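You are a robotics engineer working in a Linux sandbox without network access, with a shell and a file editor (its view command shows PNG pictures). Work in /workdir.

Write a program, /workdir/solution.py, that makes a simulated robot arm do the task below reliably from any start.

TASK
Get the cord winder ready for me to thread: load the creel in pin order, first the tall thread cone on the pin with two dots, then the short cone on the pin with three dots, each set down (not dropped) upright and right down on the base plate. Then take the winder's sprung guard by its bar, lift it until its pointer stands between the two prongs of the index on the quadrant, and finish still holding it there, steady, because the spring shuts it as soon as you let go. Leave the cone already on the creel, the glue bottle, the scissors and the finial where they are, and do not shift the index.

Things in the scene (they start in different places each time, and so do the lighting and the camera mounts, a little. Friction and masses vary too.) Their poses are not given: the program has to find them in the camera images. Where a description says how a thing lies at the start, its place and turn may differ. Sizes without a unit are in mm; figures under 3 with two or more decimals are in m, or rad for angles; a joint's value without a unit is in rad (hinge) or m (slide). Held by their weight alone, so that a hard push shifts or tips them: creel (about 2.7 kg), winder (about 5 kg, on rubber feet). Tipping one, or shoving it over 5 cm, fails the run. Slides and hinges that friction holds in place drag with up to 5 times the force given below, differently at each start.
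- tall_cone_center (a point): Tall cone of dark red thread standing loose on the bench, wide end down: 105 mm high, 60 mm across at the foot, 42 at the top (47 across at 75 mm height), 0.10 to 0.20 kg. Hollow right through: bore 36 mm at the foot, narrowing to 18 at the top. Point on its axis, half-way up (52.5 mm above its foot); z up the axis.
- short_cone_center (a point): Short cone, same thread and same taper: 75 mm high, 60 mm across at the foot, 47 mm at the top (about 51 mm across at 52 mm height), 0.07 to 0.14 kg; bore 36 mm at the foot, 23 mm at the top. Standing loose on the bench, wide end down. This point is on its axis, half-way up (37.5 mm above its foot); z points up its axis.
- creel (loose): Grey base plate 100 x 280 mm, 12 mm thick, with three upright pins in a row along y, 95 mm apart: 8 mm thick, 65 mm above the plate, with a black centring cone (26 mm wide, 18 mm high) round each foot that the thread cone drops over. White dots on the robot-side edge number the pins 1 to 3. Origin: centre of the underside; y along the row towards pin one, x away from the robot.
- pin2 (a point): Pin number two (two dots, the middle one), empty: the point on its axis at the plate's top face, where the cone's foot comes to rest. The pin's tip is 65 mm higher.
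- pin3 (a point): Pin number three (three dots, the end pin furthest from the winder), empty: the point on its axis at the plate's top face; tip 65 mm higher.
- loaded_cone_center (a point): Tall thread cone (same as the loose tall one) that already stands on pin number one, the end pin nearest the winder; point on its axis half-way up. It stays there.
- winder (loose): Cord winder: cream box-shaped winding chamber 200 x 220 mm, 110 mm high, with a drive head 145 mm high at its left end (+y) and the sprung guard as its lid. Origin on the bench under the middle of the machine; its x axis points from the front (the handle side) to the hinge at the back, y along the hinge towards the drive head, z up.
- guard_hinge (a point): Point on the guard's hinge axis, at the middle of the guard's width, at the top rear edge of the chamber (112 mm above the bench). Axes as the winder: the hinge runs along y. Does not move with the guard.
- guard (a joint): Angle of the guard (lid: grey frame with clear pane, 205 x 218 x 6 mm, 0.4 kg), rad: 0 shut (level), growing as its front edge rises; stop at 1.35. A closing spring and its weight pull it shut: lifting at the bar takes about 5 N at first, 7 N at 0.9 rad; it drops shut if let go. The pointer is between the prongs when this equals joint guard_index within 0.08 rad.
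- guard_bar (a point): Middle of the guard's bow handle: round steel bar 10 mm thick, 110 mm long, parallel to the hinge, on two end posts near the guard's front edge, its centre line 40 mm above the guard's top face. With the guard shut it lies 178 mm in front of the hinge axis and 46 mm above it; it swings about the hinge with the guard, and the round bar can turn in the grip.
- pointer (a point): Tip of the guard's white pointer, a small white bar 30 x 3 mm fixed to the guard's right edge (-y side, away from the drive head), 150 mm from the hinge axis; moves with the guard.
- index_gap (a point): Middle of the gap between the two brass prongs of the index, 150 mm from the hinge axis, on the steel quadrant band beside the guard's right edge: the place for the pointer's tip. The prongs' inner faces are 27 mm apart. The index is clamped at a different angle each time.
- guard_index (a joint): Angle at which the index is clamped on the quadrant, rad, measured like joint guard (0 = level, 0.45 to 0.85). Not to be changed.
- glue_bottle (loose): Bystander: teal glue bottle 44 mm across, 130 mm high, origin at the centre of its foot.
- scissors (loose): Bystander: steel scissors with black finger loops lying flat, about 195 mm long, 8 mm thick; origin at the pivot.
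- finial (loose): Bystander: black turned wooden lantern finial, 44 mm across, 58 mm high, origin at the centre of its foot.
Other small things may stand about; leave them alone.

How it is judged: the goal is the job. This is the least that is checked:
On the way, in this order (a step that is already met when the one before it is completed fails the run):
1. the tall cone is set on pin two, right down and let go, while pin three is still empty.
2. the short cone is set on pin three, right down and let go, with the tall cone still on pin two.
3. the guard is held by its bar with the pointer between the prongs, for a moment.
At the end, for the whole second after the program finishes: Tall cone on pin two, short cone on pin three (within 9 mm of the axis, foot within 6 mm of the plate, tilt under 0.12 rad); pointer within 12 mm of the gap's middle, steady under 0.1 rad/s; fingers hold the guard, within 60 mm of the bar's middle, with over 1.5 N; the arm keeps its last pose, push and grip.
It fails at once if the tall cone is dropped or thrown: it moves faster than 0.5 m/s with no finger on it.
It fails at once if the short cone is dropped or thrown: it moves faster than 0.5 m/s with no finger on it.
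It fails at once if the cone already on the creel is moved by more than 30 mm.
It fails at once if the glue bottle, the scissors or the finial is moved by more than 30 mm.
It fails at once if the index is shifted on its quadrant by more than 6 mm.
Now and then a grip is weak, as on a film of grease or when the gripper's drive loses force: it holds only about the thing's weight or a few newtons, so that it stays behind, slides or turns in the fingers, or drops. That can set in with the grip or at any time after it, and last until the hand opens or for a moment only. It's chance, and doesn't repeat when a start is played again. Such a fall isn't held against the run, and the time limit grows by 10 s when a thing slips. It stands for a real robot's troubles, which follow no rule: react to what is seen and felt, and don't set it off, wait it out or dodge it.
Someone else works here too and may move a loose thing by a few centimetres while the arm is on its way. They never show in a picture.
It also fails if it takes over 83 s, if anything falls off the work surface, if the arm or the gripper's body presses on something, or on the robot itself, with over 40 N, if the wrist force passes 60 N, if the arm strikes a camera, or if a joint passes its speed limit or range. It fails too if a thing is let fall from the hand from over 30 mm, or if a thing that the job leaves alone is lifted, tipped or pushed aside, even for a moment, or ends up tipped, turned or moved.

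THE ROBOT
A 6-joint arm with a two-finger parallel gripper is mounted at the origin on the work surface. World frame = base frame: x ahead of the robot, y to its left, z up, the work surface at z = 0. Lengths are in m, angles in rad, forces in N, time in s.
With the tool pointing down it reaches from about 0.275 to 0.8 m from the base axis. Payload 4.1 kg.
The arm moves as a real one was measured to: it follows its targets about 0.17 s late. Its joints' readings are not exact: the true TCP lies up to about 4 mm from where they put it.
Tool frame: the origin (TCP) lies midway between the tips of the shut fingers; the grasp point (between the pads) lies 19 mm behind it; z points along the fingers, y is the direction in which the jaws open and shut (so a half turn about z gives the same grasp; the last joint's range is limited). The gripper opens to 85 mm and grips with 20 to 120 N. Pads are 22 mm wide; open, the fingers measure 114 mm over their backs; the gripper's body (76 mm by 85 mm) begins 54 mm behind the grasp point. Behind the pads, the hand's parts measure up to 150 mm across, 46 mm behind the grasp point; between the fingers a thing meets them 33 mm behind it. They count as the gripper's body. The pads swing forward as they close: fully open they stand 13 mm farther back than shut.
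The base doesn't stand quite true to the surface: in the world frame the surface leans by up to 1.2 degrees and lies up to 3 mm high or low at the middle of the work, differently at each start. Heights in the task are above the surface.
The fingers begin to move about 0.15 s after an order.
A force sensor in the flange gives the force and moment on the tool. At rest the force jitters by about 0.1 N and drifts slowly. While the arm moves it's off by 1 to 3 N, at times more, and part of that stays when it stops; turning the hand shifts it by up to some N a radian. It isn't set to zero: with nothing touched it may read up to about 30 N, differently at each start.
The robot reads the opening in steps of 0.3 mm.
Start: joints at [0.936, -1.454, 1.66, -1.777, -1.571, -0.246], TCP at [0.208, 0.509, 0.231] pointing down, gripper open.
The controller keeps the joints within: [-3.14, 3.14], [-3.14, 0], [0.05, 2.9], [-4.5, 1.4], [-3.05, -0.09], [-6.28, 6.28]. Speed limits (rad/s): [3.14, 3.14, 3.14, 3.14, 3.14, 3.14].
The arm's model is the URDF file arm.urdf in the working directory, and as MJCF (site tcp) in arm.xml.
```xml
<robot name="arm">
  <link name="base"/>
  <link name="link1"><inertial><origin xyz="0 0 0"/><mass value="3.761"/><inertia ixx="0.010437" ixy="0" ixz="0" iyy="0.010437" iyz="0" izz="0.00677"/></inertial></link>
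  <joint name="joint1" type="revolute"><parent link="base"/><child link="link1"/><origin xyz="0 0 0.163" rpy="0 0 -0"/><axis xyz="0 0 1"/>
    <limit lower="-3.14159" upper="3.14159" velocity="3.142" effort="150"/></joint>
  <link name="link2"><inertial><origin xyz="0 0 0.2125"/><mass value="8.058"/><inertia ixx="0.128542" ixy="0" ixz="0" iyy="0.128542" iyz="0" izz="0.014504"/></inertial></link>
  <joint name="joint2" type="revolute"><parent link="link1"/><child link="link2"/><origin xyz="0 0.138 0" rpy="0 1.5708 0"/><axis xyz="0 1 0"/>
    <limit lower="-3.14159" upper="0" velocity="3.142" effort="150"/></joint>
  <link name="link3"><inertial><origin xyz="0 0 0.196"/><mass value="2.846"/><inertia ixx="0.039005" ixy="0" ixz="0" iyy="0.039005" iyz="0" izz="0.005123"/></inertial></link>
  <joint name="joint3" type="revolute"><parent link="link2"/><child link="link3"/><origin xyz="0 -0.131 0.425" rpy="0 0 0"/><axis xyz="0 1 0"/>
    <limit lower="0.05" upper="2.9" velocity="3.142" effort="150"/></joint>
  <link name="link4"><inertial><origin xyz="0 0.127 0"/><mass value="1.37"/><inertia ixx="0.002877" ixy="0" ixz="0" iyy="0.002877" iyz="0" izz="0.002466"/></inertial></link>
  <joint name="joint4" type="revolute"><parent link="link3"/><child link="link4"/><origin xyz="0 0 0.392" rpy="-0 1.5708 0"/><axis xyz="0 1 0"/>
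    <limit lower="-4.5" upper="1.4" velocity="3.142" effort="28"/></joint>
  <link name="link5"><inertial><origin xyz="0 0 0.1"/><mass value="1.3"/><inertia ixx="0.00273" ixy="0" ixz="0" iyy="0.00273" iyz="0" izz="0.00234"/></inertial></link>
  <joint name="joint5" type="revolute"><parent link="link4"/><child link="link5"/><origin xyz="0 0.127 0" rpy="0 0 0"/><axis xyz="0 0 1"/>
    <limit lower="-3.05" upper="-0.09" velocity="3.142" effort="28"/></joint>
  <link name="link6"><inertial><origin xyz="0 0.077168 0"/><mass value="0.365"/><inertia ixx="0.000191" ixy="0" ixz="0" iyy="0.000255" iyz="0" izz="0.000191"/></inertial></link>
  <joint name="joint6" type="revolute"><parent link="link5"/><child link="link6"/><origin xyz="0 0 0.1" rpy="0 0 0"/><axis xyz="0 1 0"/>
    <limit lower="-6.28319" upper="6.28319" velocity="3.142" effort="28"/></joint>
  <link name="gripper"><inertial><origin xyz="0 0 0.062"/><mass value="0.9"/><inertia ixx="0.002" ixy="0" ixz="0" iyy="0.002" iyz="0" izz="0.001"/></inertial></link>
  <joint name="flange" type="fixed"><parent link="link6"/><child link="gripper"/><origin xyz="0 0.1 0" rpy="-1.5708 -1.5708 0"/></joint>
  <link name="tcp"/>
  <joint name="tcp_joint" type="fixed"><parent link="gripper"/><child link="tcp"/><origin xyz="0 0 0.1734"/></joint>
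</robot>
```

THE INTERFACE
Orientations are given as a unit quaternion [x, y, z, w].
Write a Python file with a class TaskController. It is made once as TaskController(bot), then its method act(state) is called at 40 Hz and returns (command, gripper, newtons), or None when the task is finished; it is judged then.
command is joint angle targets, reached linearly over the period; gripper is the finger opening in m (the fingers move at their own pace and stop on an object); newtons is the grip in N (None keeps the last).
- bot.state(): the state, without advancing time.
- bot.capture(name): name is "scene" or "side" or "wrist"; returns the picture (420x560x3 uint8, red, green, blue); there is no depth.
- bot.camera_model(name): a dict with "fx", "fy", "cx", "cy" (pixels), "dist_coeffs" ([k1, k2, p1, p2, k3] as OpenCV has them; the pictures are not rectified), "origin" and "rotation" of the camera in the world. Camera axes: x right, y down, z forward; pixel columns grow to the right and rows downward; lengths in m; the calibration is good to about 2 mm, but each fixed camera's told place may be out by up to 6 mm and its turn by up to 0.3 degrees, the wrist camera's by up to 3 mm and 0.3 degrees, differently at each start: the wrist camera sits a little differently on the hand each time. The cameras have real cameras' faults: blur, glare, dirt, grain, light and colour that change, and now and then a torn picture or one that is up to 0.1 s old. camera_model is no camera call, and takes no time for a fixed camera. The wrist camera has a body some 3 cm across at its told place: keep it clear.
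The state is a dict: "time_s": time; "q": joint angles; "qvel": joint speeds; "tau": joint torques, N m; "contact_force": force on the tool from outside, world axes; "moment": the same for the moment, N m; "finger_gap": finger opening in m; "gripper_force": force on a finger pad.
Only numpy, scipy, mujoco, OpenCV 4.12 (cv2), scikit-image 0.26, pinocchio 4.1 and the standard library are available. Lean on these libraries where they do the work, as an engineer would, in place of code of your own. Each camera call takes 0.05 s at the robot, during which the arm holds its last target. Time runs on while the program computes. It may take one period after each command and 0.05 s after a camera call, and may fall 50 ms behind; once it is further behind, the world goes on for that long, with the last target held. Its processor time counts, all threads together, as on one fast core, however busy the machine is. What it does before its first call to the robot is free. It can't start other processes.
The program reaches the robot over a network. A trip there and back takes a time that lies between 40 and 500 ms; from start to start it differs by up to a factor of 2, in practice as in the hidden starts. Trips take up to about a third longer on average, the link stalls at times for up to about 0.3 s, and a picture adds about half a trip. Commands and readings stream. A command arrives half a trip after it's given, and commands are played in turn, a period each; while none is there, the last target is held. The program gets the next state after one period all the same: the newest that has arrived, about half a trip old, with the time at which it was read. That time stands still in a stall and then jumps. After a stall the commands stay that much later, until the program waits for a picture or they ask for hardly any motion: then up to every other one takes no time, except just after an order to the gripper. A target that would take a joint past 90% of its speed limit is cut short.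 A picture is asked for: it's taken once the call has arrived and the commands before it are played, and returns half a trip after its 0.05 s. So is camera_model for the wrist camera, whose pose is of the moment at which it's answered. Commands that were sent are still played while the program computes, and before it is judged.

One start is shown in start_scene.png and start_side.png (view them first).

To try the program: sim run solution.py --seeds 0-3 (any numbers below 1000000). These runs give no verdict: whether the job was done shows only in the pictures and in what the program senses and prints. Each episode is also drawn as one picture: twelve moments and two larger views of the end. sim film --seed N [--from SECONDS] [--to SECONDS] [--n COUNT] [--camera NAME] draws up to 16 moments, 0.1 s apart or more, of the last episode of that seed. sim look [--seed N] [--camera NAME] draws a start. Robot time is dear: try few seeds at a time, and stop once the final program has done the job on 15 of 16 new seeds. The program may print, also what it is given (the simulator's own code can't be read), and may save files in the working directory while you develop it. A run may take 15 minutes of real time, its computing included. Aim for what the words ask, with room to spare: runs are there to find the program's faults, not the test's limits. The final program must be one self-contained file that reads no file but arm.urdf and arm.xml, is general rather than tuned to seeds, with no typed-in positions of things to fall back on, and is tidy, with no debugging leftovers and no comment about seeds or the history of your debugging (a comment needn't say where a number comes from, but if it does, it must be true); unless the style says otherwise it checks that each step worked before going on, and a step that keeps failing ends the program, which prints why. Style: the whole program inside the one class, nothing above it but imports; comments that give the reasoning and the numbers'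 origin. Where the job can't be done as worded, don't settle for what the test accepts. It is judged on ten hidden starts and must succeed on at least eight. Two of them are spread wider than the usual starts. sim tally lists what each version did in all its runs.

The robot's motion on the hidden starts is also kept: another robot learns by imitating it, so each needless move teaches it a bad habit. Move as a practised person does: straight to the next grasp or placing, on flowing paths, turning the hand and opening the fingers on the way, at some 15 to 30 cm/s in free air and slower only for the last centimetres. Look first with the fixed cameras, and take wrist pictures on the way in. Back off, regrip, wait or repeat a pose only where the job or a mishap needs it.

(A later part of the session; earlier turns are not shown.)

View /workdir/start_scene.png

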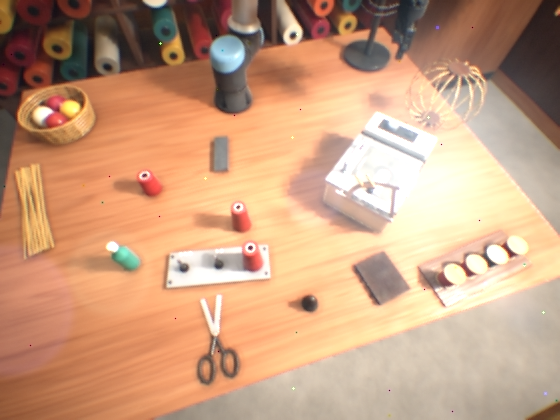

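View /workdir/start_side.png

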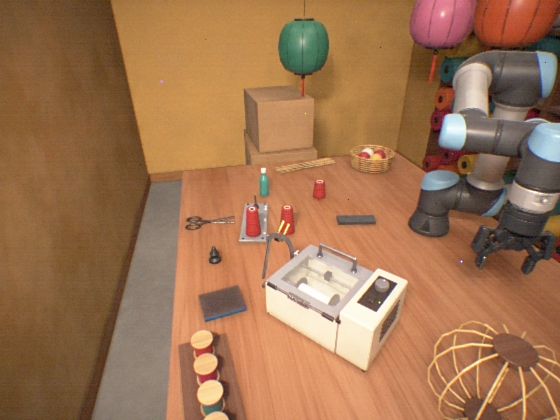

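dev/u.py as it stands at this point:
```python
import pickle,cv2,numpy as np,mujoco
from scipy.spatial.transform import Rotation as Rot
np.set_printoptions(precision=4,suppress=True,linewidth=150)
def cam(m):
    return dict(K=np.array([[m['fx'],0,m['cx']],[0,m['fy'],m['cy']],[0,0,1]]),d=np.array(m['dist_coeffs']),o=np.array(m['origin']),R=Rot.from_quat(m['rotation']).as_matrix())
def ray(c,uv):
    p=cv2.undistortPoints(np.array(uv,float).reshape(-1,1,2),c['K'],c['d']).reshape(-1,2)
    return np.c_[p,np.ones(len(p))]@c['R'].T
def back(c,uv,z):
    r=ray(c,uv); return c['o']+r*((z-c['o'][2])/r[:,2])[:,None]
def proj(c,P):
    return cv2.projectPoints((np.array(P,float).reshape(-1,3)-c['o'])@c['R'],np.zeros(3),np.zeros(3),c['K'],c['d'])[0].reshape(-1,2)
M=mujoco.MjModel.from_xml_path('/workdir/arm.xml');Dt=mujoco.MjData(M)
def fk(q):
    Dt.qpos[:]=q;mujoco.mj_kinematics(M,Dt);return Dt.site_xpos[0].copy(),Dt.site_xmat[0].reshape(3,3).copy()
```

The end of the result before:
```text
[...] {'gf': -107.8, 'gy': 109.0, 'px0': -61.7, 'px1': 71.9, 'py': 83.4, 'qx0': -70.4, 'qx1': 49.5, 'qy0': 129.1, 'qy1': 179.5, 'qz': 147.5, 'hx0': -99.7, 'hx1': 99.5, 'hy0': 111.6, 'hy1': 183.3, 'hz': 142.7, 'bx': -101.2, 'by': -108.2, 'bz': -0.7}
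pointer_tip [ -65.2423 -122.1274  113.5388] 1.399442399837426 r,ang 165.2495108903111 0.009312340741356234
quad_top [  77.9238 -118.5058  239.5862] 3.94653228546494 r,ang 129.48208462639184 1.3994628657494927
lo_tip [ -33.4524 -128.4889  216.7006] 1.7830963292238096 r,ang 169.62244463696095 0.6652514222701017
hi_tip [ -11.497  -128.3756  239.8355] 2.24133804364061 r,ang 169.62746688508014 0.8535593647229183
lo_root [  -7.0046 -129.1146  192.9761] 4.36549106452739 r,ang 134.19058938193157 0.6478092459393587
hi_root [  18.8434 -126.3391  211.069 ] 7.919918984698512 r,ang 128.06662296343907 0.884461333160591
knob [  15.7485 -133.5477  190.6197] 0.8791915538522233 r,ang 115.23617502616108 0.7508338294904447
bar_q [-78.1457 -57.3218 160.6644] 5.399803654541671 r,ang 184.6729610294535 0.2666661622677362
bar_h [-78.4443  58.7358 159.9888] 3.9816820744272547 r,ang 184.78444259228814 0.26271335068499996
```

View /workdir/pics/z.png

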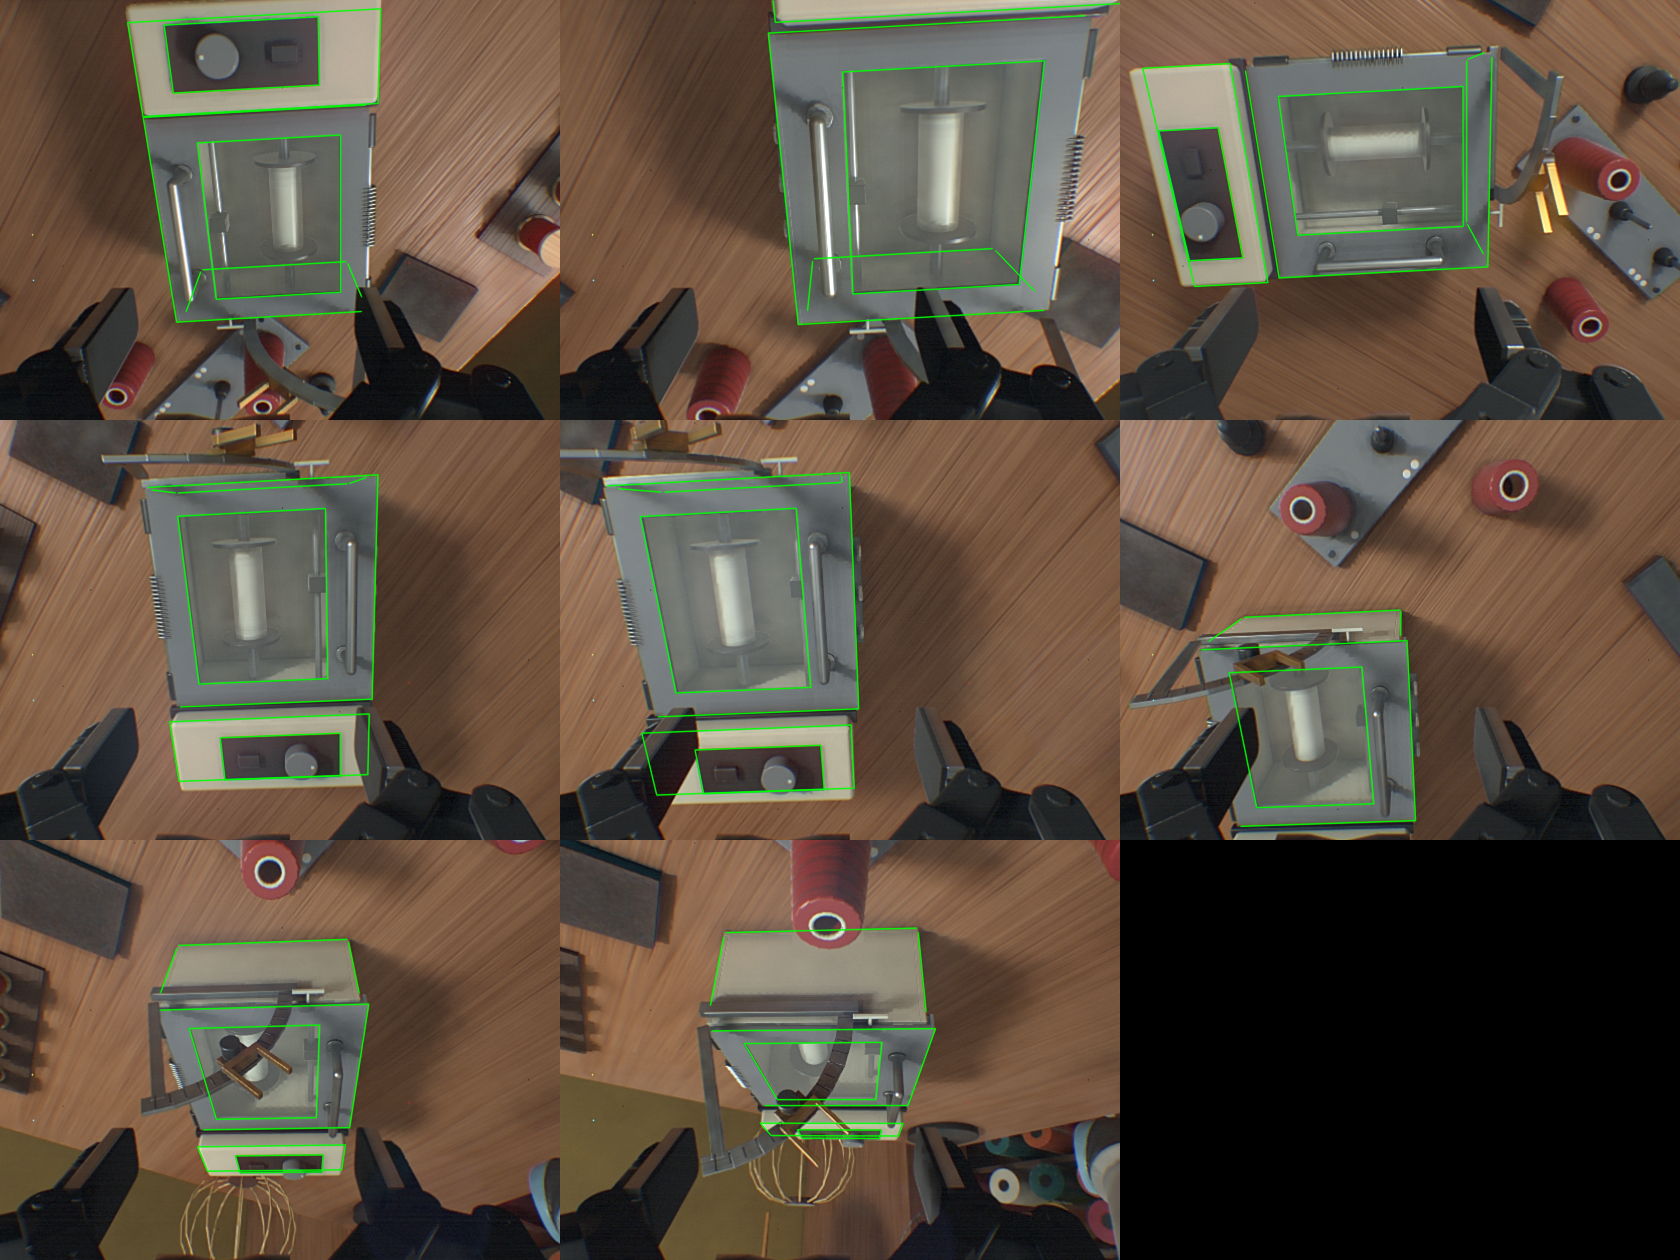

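```bash
cd /workdir; cat > solution.py <<'E'
from types import SimpleNamespace

import cv2
import mujoco
import numpy as np
from scipy.spatial.transform import Rotation


class TaskController:
    """Loads two thread cones on the creel, then holds the winder's guard at its index.

    Things are found by matching their outlines with the pictures: roughly with the fixed
    cameras, then finely with one wrist picture on the way in. The job is a generator that
    yields one command a period. A thing's pose is a 4x4 matrix; the hand's is the vector
    (x, y, z, heading of the wrist camera's side, lean about the jaws' direction).
    Sizes come from the task's text unless they are marked as measured.
    """

    PERIOD = 0.025
    UP = np.array([0.0, 0.0, 1.0])
    TRIES = 4

    # Speeds in m/s. Orders take effect some 0.3 s after the reading that caused them, so a
    # touch at the creeping speed overshoots by only 3 mm.
    FREE, NEAR, CREEP = 0.28, 0.15, 0.010
    TURN_RADIUS = 0.16      # a radian of turn counts as this much path: under 1.8 rad/s
    GRIP = 30.0             # ample for a 2 N cone and for the guard's 7 N
    BUMP = 15.0             # well above the force sensor's error in motion

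    # Cones: height, radii of the top and of its bore, and the height at which the pads' middle
    # goes, which leaves 10 mm between the cone's top and the palm.
    TALL = SimpleNamespace(name="tall cone", height=0.105, top=0.021, bore=0.009, hold=0.080, pin=2)
    SHORT = SimpleNamespace(name="short cone", height=0.075, top=0.0235, bore=0.0115, hold=0.050, pin=3)
    FOOT = 0.030
    TAPER = 0.018 / 0.105   # loss of diameter per height
    CONE_OPENING = 0.078    # 12 mm to spare on each side at the fingertips
    PADS = 0.019            # from the TCP back to the middle of the pads
    PLATE, PIN_TIP, PIN_PITCH = 0.012, 0.077, 0.095

    # The winder's frame here lies on the bench under the middle of the chamber.
    HINGE = np.array([0.100, 0.0, 0.112])
    BAR = np.array([-0.078, 0.0, 0.158])
    BAR_OPENING = 0.045
    OVER_WINDER = 0.285     # the quadrant and its index reach 0.25 (measured)

    # What an edge looks like: weights on the step, from outside to inside, in the pictures'
    # three channels (brightness, redness, warmth). ANY accepts every kind of step.
    ANY, DARK, LIGHT = (0, 0, 0), (-1, 0, 0), (1, 0, 0)
    RED, CORE, GREY, BRASS = (0, 1, 0), (0.5, -0.7, 0), (0, 0, -1), (0, 0, 1)

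    def __init__(self, bot):
        cv2.setNumThreads(1)
        self.model = mujoco.MjModel.from_xml_path("arm.xml")
        self.data = mujoco.MjData(self.model)
        self.creel_edges = self.creel_outline()
        self.guard_edges = self.guard_outline()
        self.winder_edges = np.vstack([self.guard_edges, self.body_outline()])
        self.index_edges = self.index_outline()
        self.bot = bot
        self.lenses = {}
        self.cones = {}
        self.opening = self.CONE_OPENING
        self.steps = self.job()

    def act(self, state):
        self.state = state
        try:
            return next(self.steps, None)
        except RuntimeError as reason:
            print(f"Stopped: {reason}")
            return None

    # ------------------------------------------------------------------ the job

    def job(self):
        self.q = np.array(self.state["q"])
        tool = self.forward(self.q)
        self.hand = np.r_[tool[:3, 3], self.heading(tool), 0.0]
        # The wrist camera's place on the hand is asked for once, at rest; from then on its
        # pose follows from the joint readings without a trip over the network.
        self.mount = np.linalg.inv(tool) @ self.camera_pose(self.bot.camera_model("wrist"))
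        self.survey()
        for cone in (self.TALL, self.SHORT):
            yield from self.persist(f"load the {cone.name}", self.load, cone)
        yield from self.persist("hold the guard at the index", self.open_guard)
        print("Both cones are on their pins and the guard is held at the index.")

    def persist(self, what, attempt, *args):
        """Repeats an attempt, which returns None for success or else what went wrong."""
        for _ in range(self.TRIES):
            trouble = yield from attempt(*args)
            if trouble is None:
                return
            print(f"{self.state['time_s']:.1f} s: {trouble}")
        raise RuntimeError(f"could not {what} in {self.TRIES} tries: {trouble}")

    #JOB

    # ------------------------------------------------------------------ finding things

    def survey(self):
        """Finds everything, to a centimetre or so, with the fixed cameras."""
        for _ in range(self.TRIES):
            scene, side = self.look("scene"), self.look("side")
            self.winder = self.find_winder([scene, side])
            spots = self.red_spots(scene)
            self.creel, loaded = self.find_creel(scene, spots)
            loose = [spot for spot in spots if spot is not loaded][:2]
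            if self.winder is not None and self.creel is not None and len(loose) == 2:
                break
        else:
            raise RuntimeError("the fixed cameras do not show the winder, the creel and two loose cones")
        # Which cone is which: the pairing whose outlines match better.
        pairings = [{cone.name: self.find_cone(scene, cone, spot, 0.02)
                     for cone, spot in zip((self.TALL, self.SHORT), order)} for order in (loose, loose[::-1])]
        best = max(pairings, key=lambda pairing: sum(score for _, score in pairing.values()))
        self.cones = {name: pose for name, (pose, _) in best.items()}
        # The glue bottle is the one tall bystander, and the least red thing on the bench.
        grid, redness = self.bench_map(scene, 0.05)
        self.bottle = grid[np.argmin(redness[:, 1])]
        self.pairings = pairings

    def bench_map(self, view, height, blur=0.012):
        """The view's channels on a 5 mm grid over the arm's reach, at the given height."""
        x, y = np.meshgrid(np.arange(0.1, 0.9, 0.005), np.arange(-0.7, 0.7, 0.005))
        grid = np.dstack([x, y, np.full_like(x, height)])
        values = cv2.GaussianBlur(self.sample(view, grid), (0, 0), blur / 0.005)
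        keep = (np.hypot(x, y) > 0.22) & (np.hypot(x, y) < 0.85) & (values[..., 3] > 0.99)
        return grid[keep], values[keep]

    def red_spots(self, view):
        """Feet of the likeliest standing cones, best first."""
        grid, values = self.bench_map(view, 0.045)
        redness, spots = values[:, 1] - np.median(values[:, 1]), []
        while len(spots) < 6 and redness.max() > 0.15:
            peak = grid[np.argmax(redness)]
            redness[np.linalg.norm(grid - peak, axis=1) < 0.05] = 0
            pose, score = max((self.find_cone(view, cone, peak * [1, 1, 0], 0.03) for cone in (self.TALL, self.SHORT)),
                              key=lambda found: found[1])
            spots.append((score, pose[:3, 3]))
        distinct = []
        for score, foot in sorted(spots, key=lambda spot: -spot[0]):
            if score > 0.3 and all(np.linalg.norm(foot - other) > 0.045 for other in distinct):
                distinct.append(foot)
        return distinct

    def find_cone(self, view, cone, near, span):
        """Pose and score of a standing cone within span of a point."""
        def outline(pose):
            return self.cone_outline(cone, pose, view)
        pose = self.frame(near)
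        pose, _ = self.search([view], outline(pose), [pose], self.shifts(span, 0.004), 0.004)
        pose = self.refine(view, outline, pose, [0.02, 0.02, 0.004, 0.005, 0.005, 1e-4])
        return pose, self.score(view, outline(pose), pose)

    def find_creel(self, view, spots):
        """The creel's pose and the spot that is its loaded cone: swings the plate about each cone."""
        best = None, None, 0.3
        for spot in spots[:4]:
            poses = [self.frame(spot * [1, 1, 0], yaw) @ self.frame([0, -self.PIN_PITCH, 0])
                     for yaw in np.arange(-1.5, 1.5, 0.06)]
            pose, score = self.search([view], self.creel_edges[::2], poses, self.shifts(0.012, 0.006), 0.006)
            if score > best[2]:
                best = pose, spot, score
        if best[0] is None:
            return None, None
        return self.refine(view, lambda _: self.creel_edges, best[0], [0.02, 0.02, 0.003, 0.005, 0.005, 0.1]), best[1]

    def find_winder(self, views):
        """Tries the winder, its handle towards the robot, wherever the bench's warm colour is missing."""
        grid, values = self.bench_map(views[0], 0.118, blur=0.04)
        coarse = (np.round(grid[:, :2] / 0.005) % 3 == 0).all(axis=1)
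        places = grid[coarse & (values[:, 2] < np.quantile(values[:, 2], 0.15))] * [1, 1, 0]
        poses = [self.frame([0, 0, 0], yaw) for yaw in np.arange(-0.8, 2.1, 0.1)]
        pose, _ = self.search(views, self.winder_edges[::4], poses, places, 0.012)
        pose, _ = self.search(views[:1], self.winder_edges[::2], self.turns(pose, 0.12, 0.03), self.shifts(0.02, 0.005), 0.005)
        pose = self.refine(views[0], lambda _: self.winder_edges, pose, [0.02, 0.02, 0.004, 0.005, 0.005, 0.1])
        return pose if self.score(views[0], self.winder_edges, pose) > 0.2 else None

    def relocate(self, view, edges, pose):
        """Pose and score of the creel or the winder in a wrist picture, even if it was moved."""
        pose, _ = self.search([view], edges[::2], self.turns(pose, 0.24, 0.06), self.shifts(0.056, 0.008), 0.007)
        pose, _ = self.search([view], edges, self.turns(pose, 0.04, 0.02), self.shifts(0.009, 0.003), 0.003)
        pose = self.refine(view, lambda _: edges, pose, [0.02, 0.02, 0.006, 0.008, 0.008, 0.1])
        return pose, self.score(view, edges, pose)

    def swung(self, angle):
        """Pose of something that was turned about the winder's hinge by the angle."""
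        swing = np.eye(4)
        swing[:3, :3] = Rotation.from_euler("y", angle).as_matrix()
        swing[:3, 3] = self.HINGE - swing[:3, :3] @ self.HINGE
        return self.winder @ swing

    def find_angle(self, view, edges, angles):
        """The angle about the hinge at which an outline matches best, and its score."""
        scores = [self.score(view, edges, self.swung(angle)) for angle in angles]
        scores = np.convolve(np.pad(scores, 1, "edge"), [0.25, 0.5, 0.25], "valid")
        return angles[np.argmax(scores)], scores.max()

    # ------------------------------------------------------------------ outlines
    # An outline has a row for each short piece of edge: its place, its direction (the thing's
    # inside lies on the left), its look, and a direction from which it must be seen.

    def polyline(self, corners, look, facing=(0, 0, 1), step=0.008):
        rows = []
        for a, b in zip(np.array(corners[:-1], float), np.array(corners[1:], float)):
            length = np.linalg.norm(b - a)
            count = max(1, round(length / step))
            for share in (np.arange(count) + 0.5) / count:
                rows.append(np.r_[a + share * (b - a), (b - a) / length, look, facing])
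        return np.array(rows)

    def circle(self, centre, radius, look, count):
        angle = np.linspace(0, 2 * np.pi, count, endpoint=False)
        out = np.c_[np.cos(angle), np.sin(angle), np.zeros(count)]
        return np.c_[centre + radius * out, np.cross(self.UP, out), np.tile(np.r_[look, self.UP], (count, 1))]

    @staticmethod
    def rectangle(x0, x1, y0, y1, z):
        return np.array([(x0, y0, z), (x1, y0, z), (x1, y1, z), (x0, y1, z), (x0, y0, z)])

    def cone_outline(self, cone, pose, view):
        """The cone's silhouette from this view, and the white core (2.2 mm thick, measured) in its top."""
        eye = self.apply(np.linalg.inv(pose), view.eye)
        towards = np.arctan2(eye[1], eye[0])
        # The flank faces the camera where the cosine of its bearing from the camera exceeds this.
        limit = (self.FOOT - eye[2] * (self.FOOT - cone.top) / cone.height) / max(np.hypot(*eye[:2]), 1e-6)
        summit = cone.height * self.UP
        foot, top = self.circle(np.zeros(3), self.FOOT, self.RED, 32), self.circle(summit, cone.top, self.RED, 32)
        flank = np.cos(np.arctan2(foot[:, 1], foot[:, 0]) - towards) > limit
        parts = [foot[flank], top[~flank], self.circle(summit, cone.bore + 0.0022, self.CORE, 12),
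                 self.circle(summit, cone.bore, self.DARK, 12)]
        if abs(limit) < 1:
            for sign in (1, -1):
                bearing = towards + sign * np.arccos(limit)
                out = np.array([np.cos(bearing), np.sin(bearing), 0])
                parts.append(self.polyline([self.FOOT * out, summit + cone.top * out][::sign], self.RED))
        return np.vstack(parts)

    def creel_outline(self):
        """The plate, the two free centring cones and their dots (the dots' layout is measured)."""
        top, parts = self.rectangle(-0.05, 0.05, -0.14, 0.14, self.PLATE), []
        for a, b in zip(top[:-1], top[1:]):
            # The plate meets the wood along its top edge on the far side, along its underside on the near.
            out = np.cross(b - a, self.UP)
            parts += [self.polyline([a, b], self.GREY, -out), self.polyline([a * [1, 1, 0], b * [1, 1, 0]], self.GREY, out)]
        for number in (2, 3):
            pin = self.pin(number)
            parts.append(self.circle(pin, 0.013, self.DARK, 12))
            for dot in np.arange(number) - (number - 1) / 2:
                parts.append(self.circle(pin + [-0.042, 0.013 * dot, 0], 0.0047, self.LIGHT, 6))
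        return np.vstack(parts)

    def pin(self, number):
        return np.array([0.0, (2 - number) * self.PIN_PITCH, self.PLATE])

    def guard_outline(self):
        """The shut guard's three free edges and its pane (measured)."""
        frame = self.rectangle(-0.107, 0.095, -0.109, 0.109, 0.118)
        return np.vstack([self.polyline(frame[2:4], self.ANY), self.polyline(frame[3:], self.GREY),
                          self.polyline(frame[:2], self.ANY),
                          self.polyline(self.rectangle(-0.061, 0.071, -0.083, 0.083, 0.118), self.ANY)])

    def body_outline(self):
        """The drive head's top with its black panel, and the walls' lower edges (measured)."""
        floor = self.rectangle(-0.1, 0.1, -0.109, 0.193, 0.002)
        parts = [self.polyline(self.rectangle(-0.070, 0.050, 0.128, 0.178, 0.146), self.DARK, step=0.005),
                 self.polyline(self.rectangle(-0.1, 0.1, 0.113, 0.193, 0.144)[1:], (0.7, 0, -0.7))]
        for a, b in zip(floor[:-1], floor[1:]):
            parts.append(self.polyline([a, b], self.ANY, np.cross(b - a, self.UP), step=0.016))
        return np.vstack(parts)

    def index_outline(self):
        """The brass prongs at angle zero, from 135 to 169 mm off the hinge, 128 mm to the right (measured)."""
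        parts = []
        for side in (-0.015, 0.015):
            root, tip = self.HINGE + [-0.135, -0.1285, side], self.HINGE + [-0.169, -0.1285, side]
            # Seen from above and from the right, a prong is some 6 mm wide.
            half = np.array([0, 0.0025, 0.0015])
            parts += [self.polyline([root + half, tip + half], self.BRASS, (0, -1, 1), 0.003),
                      self.polyline([tip - half, root - half], self.BRASS, (0, -1, 1), 0.003)]
        return np.vstack(parts)

    # ------------------------------------------------------------------ matching outlines with pictures

    def look(self, name):
        """Takes a picture and returns it undistorted, as brightness, redness, warmth and validity."""
        picture = self.bot.capture(name)
        if name not in self.lenses:
            told = self.bot.camera_model(name) if name != "wrist" else self.wrist_model
            matrix = np.array([[told["fx"], 0, told["cx"]], [0, told["fy"], told["cy"]], [0, 0, 1]])
            maps = cv2.initUndistortRectifyMap(matrix, np.array(told["dist_coeffs"]), None, matrix,
                                               picture.shape[1::-1], cv2.CV_32FC1)
            self.lenses[name] = matrix, maps, self.camera_pose(told)
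        matrix, maps, pose = self.lenses[name]
        if name == "wrist":
            self.state = self.bot.state()
            tool = self.forward(self.state["q"])
            pose = tool @ self.mount
        # Differences of logarithms do not change with exposure, shade or white balance. Wood
        # loses about as much from red to green as from green to blue, so its redness is nil.
        logs = np.log(cv2.GaussianBlur(picture.astype(np.float32), (0, 0), 0.8) + 25)
        mixed = cv2.transform(logs, np.array([[0.3, 0.5, 0.2], [1, -1.7, 0.7], [1, 0, -1]]))
        image = cv2.remap(np.dstack([mixed, np.ones_like(mixed[..., 0])]), *maps, cv2.INTER_LINEAR)
        view = SimpleNamespace(image=image, eye=pose[:3, 3], focal=matrix[0, 0],
                               projection=matrix @ np.linalg.inv(pose)[:3])
        if name == "wrist":
            self.hide_hand(view, tool)
        return view

    def hide(self, view, points):
        """Marks what lies behind a convex body as unseen."""
        pixels = np.dstack(self.project(view, points)).round().astype(np.int32)
        mask = cv2.fillConvexPoly(np.zeros(view.image.shape[:2], np.uint8), cv2.convexHull(pixels), 1)
        view.image[mask > 0, 3] = 0

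    def hide_hand(self, view, tool):
        half = self.state["finger_gap"] / 2
        tip = 0.002 - 0.013 * (half / 0.0425) ** 2
        for side in (1, -1):
            pad = [(half - 0.002, tip), (half + 0.011, tip), (half - 0.002, tip - 0.04), (half + 0.022, tip - 0.03)]
            links = [(half - 0.002, tip - 0.04), (half + 0.022, tip - 0.03), (0.01, -0.075), (0.075, -0.07)]
            for section, width in ((pad, 0.014), (links, 0.021)):
                self.hide(view, self.apply(tool, [(x, side * y, z) for y, z in section for x in (-width, width)]))

    def cone_hull(self, cone, pose, margin=0.003):
        rims = [self.circle(height * self.UP, radius + margin, self.ANY, 12)[:, :3]
                for height, radius in ((0, self.FOOT), (cone.height, cone.top))]
        return self.apply(pose, np.vstack(rims))

    @staticmethod
    def project(view, points):
        uvw = np.asarray(points, np.float32) @ view.projection[:, :3].T.astype(np.float32)
        uvw += view.projection[:, 3].astype(np.float32)
        depth = np.maximum(uvw[..., 2], 0.01)
        return uvw[..., 0] / depth, uvw[..., 1] / depth

    def sample(self, view, points, image=None):
        return cv2.remap(view.image if image is None else image, *self.project(view, points), cv2.INTER_LINEAR)

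    def placed(self, view, edges, pose, shift=0.0):
        """The outline's pieces that face the camera: places, one-pixel steps inwards, and looks."""
        points, rotation = self.apply(pose, edges[:, :3]), pose[:3, :3]
        sight = view.eye - points - shift
        inwards = np.cross(sight, edges[:, 3:6] @ rotation.T)
        inwards *= (np.linalg.norm(sight, axis=1) / np.linalg.norm(inwards, axis=1) / view.focal)[:, None]
        seen = np.sum(sight * (edges[:, 9:] @ rotation.T), axis=1) > 0
        return points[seen], inwards[seen], edges[seen, 6:9].astype(np.float32)

    @staticmethod
    def contrast(inside, outside, looks):
        """How well the steps match the looks, and which of them could be seen."""
        step = inside[..., :3] - outside[..., :3]
        strength = np.einsum("...ij,ij->...i", step, looks)
        free = ~looks.any(axis=1)
        strength[..., free] = 0.7 * np.linalg.norm(step[..., free, :], axis=-1)
        return strength, (inside[..., 3] > 0.99) & (outside[..., 3] > 0.99)

    def scores(self, view, edges, pose, shifts, width=1.5, image=None):
        """Mean edge strength, from -1 to 1, of the outline at each shift of the pose."""
        points, inwards, looks = self.placed(view, edges, pose, shifts.mean(axis=0))
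        inside, outside = (self.sample(view, shifts.astype(np.float32)[:, None] + np.float32(points + sign * width * inwards), image)
                           for sign in (1, -1))
        strength, seen = self.contrast(inside, outside, looks)
        # The strength is capped so that a few bright edges cannot outvote the rest, and an
        # outline that is mostly hidden is not given the benefit of the doubt.
        return np.sum(np.tanh(strength / 0.25) * seen, axis=1) / np.maximum(seen.sum(axis=1), 0.35 * len(points))

    def score(self, view, edges, pose):
        return self.scores(view, edges, pose, np.zeros((1, 3)))[0]

    def search(self, views, edges, poses, shifts, step):
        """The best of all poses at all shifts, in pictures blurred to suit the search's step."""
        total = np.zeros((len(poses), len(shifts)))
        for view in views:
            middle = self.apply(poses[0], edges[:, :3].mean(axis=0)) + shifts.mean(axis=0)
            width = max(1.5, 0.7 * step * view.focal / np.linalg.norm(view.eye - middle))
            image = cv2.blur(view.image, (2 * int(0.6 * width) + 1,) * 2) if width > 2 else view.image
            total += [self.scores(view, edges, pose, shifts, width, image) for pose in poses]
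        i, j = np.unravel_index(np.argmax(total), total.shape)
        return self.frame(shifts[j]) @ poses[i], total[i, j] / len(views)

    def refine(self, view, outline, pose, spread):
        """Pulls the outline on to the nearest edges by robust least squares.

        spread is how far the pose may be out, along and about the world's axes.
        """
        moved, prior = np.zeros(6), np.diag(1 / np.square(spread))
        for reach in (5, 3, 2, 2):
            points, inwards, looks = self.placed(view, outline(pose), pose)
            offsets = np.arange(-reach - 1, reach + 1.1, 0.25)
            profile = self.sample(view, points + offsets[:, None, None] * inwards)
            strength, seen = self.contrast(profile[8:], profile[:-8], looks)
            peak = np.argmax(strength, axis=0)
            found = offsets[4:-4][peak]
            trust = np.clip(strength.max(axis=0) / 0.12, 0, 1) * seen.all(axis=0) * (abs(found) < reach)
            per_metre = inwards / np.sum(inwards ** 2, axis=1)[:, None]
            jacobian = np.c_[per_metre, np.cross(points - pose[:3, 3], per_metre)]
            change = np.zeros(6)
            for scale in (reach, 1.0, 0.7):
                weighted = jacobian.T * trust / (1 + ((found - jacobian @ change) / scale) ** 2)
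                change = np.linalg.solve(weighted @ jacobian + prior, weighted @ found - prior @ moved)
            moved += change
            pose = pose.copy()
            pose[:3, 3] += change[:3]
            pose[:3, :3] = Rotation.from_rotvec(change[3:]).as_matrix() @ pose[:3, :3]
        return pose

    @staticmethod
    def shifts(span, step):
        x, y = np.meshgrid(*[np.arange(-span, span + step / 2, step)] * 2)
        return np.c_[x.ravel(), y.ravel(), np.zeros(x.size)]

    def turns(self, pose, span, step):
        return [pose @ self.frame([0, 0, 0], yaw) for yaw in np.arange(-span, span + step / 2, step)]

    # ------------------------------------------------------------------ geometry

    @staticmethod
    def frame(position, yaw=0.0):
        pose = np.eye(4)
        pose[:2, :2] = [[np.cos(yaw), -np.sin(yaw)], [np.sin(yaw), np.cos(yaw)]]
        pose[:3, 3] = position
        return pose

    @staticmethod
    def apply(pose, points):
        return np.asarray(points) @ pose[:3, :3].T + pose[:3, 3]

    @staticmethod
    def heading(pose):
        return np.arctan2(pose[1, 0], pose[0, 0])

    @staticmethod
    def camera_pose(told):
        pose = np.eye(4)
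        pose[:3, :3], pose[:3, 3] = Rotation.from_quat(told["rotation"]).as_matrix(), told["origin"]
        return pose

    def forward(self, q):
        self.data.qpos[:] = q
        mujoco.mj_kinematics(self.model, self.data)
        pose = np.eye(4)
        pose[:3, :3], pose[:3, 3] = self.data.site("tcp").xmat.reshape(3, 3), self.data.site("tcp").xpos
        return pose
E
cat > dev/t1.py <<'E'
import sys,time,glob;sys.path.insert(0,'/workdir')
from u import *
from solution import TaskController as T
class Bot:
    def __init__(s,d):s.d=d
    def capture(s,n):return s.d[n][0]
    def camera_model(s,n):return s.d[n+'_m']
    def state(s):return s.d['st']
def show(v):
    f=v.image;m=np.linalg.inv(np.array([[0.3, 0.5, 0.2], [1, -1.7, 0.7], [1, 0, -1]]))
    im=np.clip(np.exp(f[...,:3]@m.T)-25,0,255)*(.6+.4*f[...,3:]);return im.astype(np.uint8)[:,:,::-1].copy()
def draw(t,im,v,e,pose,k=1,col=(0,255,0)):
    p,_,_=t.placed(v,e,pose);u,w=t.project(v,p)
    for a,b in zip(u,w):
        if abs(a)<2e3 and abs(b)<2e3: cv2.circle(im,(int(((a+.5)*k-.5)*16),int(((b+.5)*k-.5)*16)),12,col,-1,cv2.LINE_AA,4)
if __name__=='__main__':
  out=[]
  for k in range(12):
    d=pickle.load(open(f'data/p{k}.pkl','rb'));t=T(Bot(d));t0=time.process_time()
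    try:t.survey()
    except RuntimeError as e:print(k,e);continue
    dt=time.process_time()-t0;v=t.look('scene')
    print(k,round(dt,2),'W',t.winder[:3,3],round(t.heading(t.winder),2),round(t.score(v,t.winder_edges,t.winder),2),'C',t.creel[:3,3],round(t.heading(t.creel),2),round(t.score(v,t.creel_edges,t.creel),2),np.array([[s for _,s in p.values()] for p in t.pairings]).ravel().round(2),t.bottle[:2],[p[:2,3] for p in t.cones.values()])
    im=cv2.resize(show(v),None,fx=2,fy=2)
    draw(t,im,v,t.winder_edges,t.winder,2);draw(t,im,v,t.creel_edges,t.creel,2)
    for c,col in((t.TALL,(0,255,0)),(t.SHORT,(255,255,0))):draw(t,im,v,t.cone_outline(c,t.cones[c.name],v),t.cones[c.name],2,col)
    out.append(im[190:630,180:860])
  while len(out)<12:out.append(out[0]*0)
  cv2.imwrite('pics/z.png',np.vstack([np.hstack(out[i*3:i*3+3]) for i in range(4)]))
E
OMP_NUM_THREADS=1 python dev/t1.py
```

View /workdir/pics/z.png

```text
0 0.39 W [0.552  0.2325 0.0062] 0.66 0.72 C [ 0.6642 -0.0562  0.0008] -0.13 0.84 [0.7  0.62 0.48 0.59] [ 0.625 -0.42 ] [array([ 0.4269, -0.4293]), array([ 0.5249, -0.0918])]
1 0.43 W [0.4886 0.2646 0.0104] 0.56 0.7 C [ 0.6295 -0.1783  0.0032] -0.03 0.82 [0.47 0.47 0.59 0.61] [ 0.635 -0.475] [array([0.5045, 0.0429]), array([ 0.3758, -0.2781])]
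2 0.42 W [0.5447 0.2874 0.0062] 0.76 0.81 C [ 0.6094 -0.2074 -0.0006] -0.23 0.85 [0.73 0.62 0.46 0.54] [ 0.675 -0.39 ] [array([ 0.4675, -0.1492]), array([ 0.5167, -0.0707])]
3 0.4 W [0.5585 0.2324 0.0128] 1.17 0.81 C [ 0.5634 -0.248   0.0032] -0.2 0.83 [0.67 0.6  0.39 0.51] [ 0.635 -0.43 ] [array([ 0.4152, -0.1723]), array([ 0.3538, -0.2413])]
4 0.41 W [ 0.5101  0.2252 -0.0001] 0.72 0.73 C [ 0.6542 -0.1249 -0.0009] -0.2 0.81 [0.59 0.52 0.7  0.71] [ 0.67 -0.45] [array([ 0.4978, -0.0464]), array([ 0.5349, -0.2668])]
5 0.41 W [0.5695 0.2147 0.0094] 0.91 0.76 C [ 0.5297 -0.2545 -0.0008] -0.23 0.8 [0.73 0.64 0.5  0.58] [ 0.615 -0.405] [array([ 0.4106, -0.3841]), array([ 0.4327, -0.171 ])]
6 0.42 W [0.5041 0.3171 0.0055] 1.02 0.48 C [ 0.7098 -0.0322  0.0031] -0.15 0.86 [0.78 0.75 0.55 0.58] [ 0.6   -0.495] [array([ 0.5461, -0.362 ]), array([ 0.5688, -0.2238])]
7 0.41 W [0.4743 0.2816 0.0078] 0.72 0.76 C [ 0.583  -0.0448  0.001 ] 0.0 0.79 [0.71 0.66 0.51 0.59] [ 0.635 -0.4  ] [array([ 0.3495, -0.2897]), array([ 0.4242, -0.0297])]
8 0.48 W [0.4643 0.3162 0.0014] 1.08 0.65 C [ 0.6765 -0.0519 -0.001 ] -0.14 0.7 [0.68 0.67 0.55 0.57] [ 0.585 -0.435] [array([ 0.4836, -0.0361]), array([ 0.548 , -0.2572])]
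9 0.43 W [0.5107 0.2693 0.0077] 1.2 0.69 C [ 0.651  -0.0596  0.0002] 0.02 0.8 [0.69 0.63 0.51 0.56] [ 0.67 -0.41] [array([ 0.4453, -0.0682]), array([ 0.5473, -0.2365])]
10 0.44 W [0.5453 0.152  0.0083] 0.69 0.74 C [ 0.6843 -0.1046  0.0012] 0.01 0.87 [0.69 0.63 0.49 0.49] [ 0.65  -0.425] [array([ 0.4881, -0.2329]), array([ 0.4889, -0.062 ])]
11 0.43 W [ 0.5521  0.2043 -0.0012] 0.57 0.81 C [ 0.4763 -0.2153 -0.0001] -0.21 0.83 [0.73 0.68 0.53 0.54] [ 0.63  -0.475] [array([ 0.33  , -0.3444]), array([0.4297, 0.013 ])]
```

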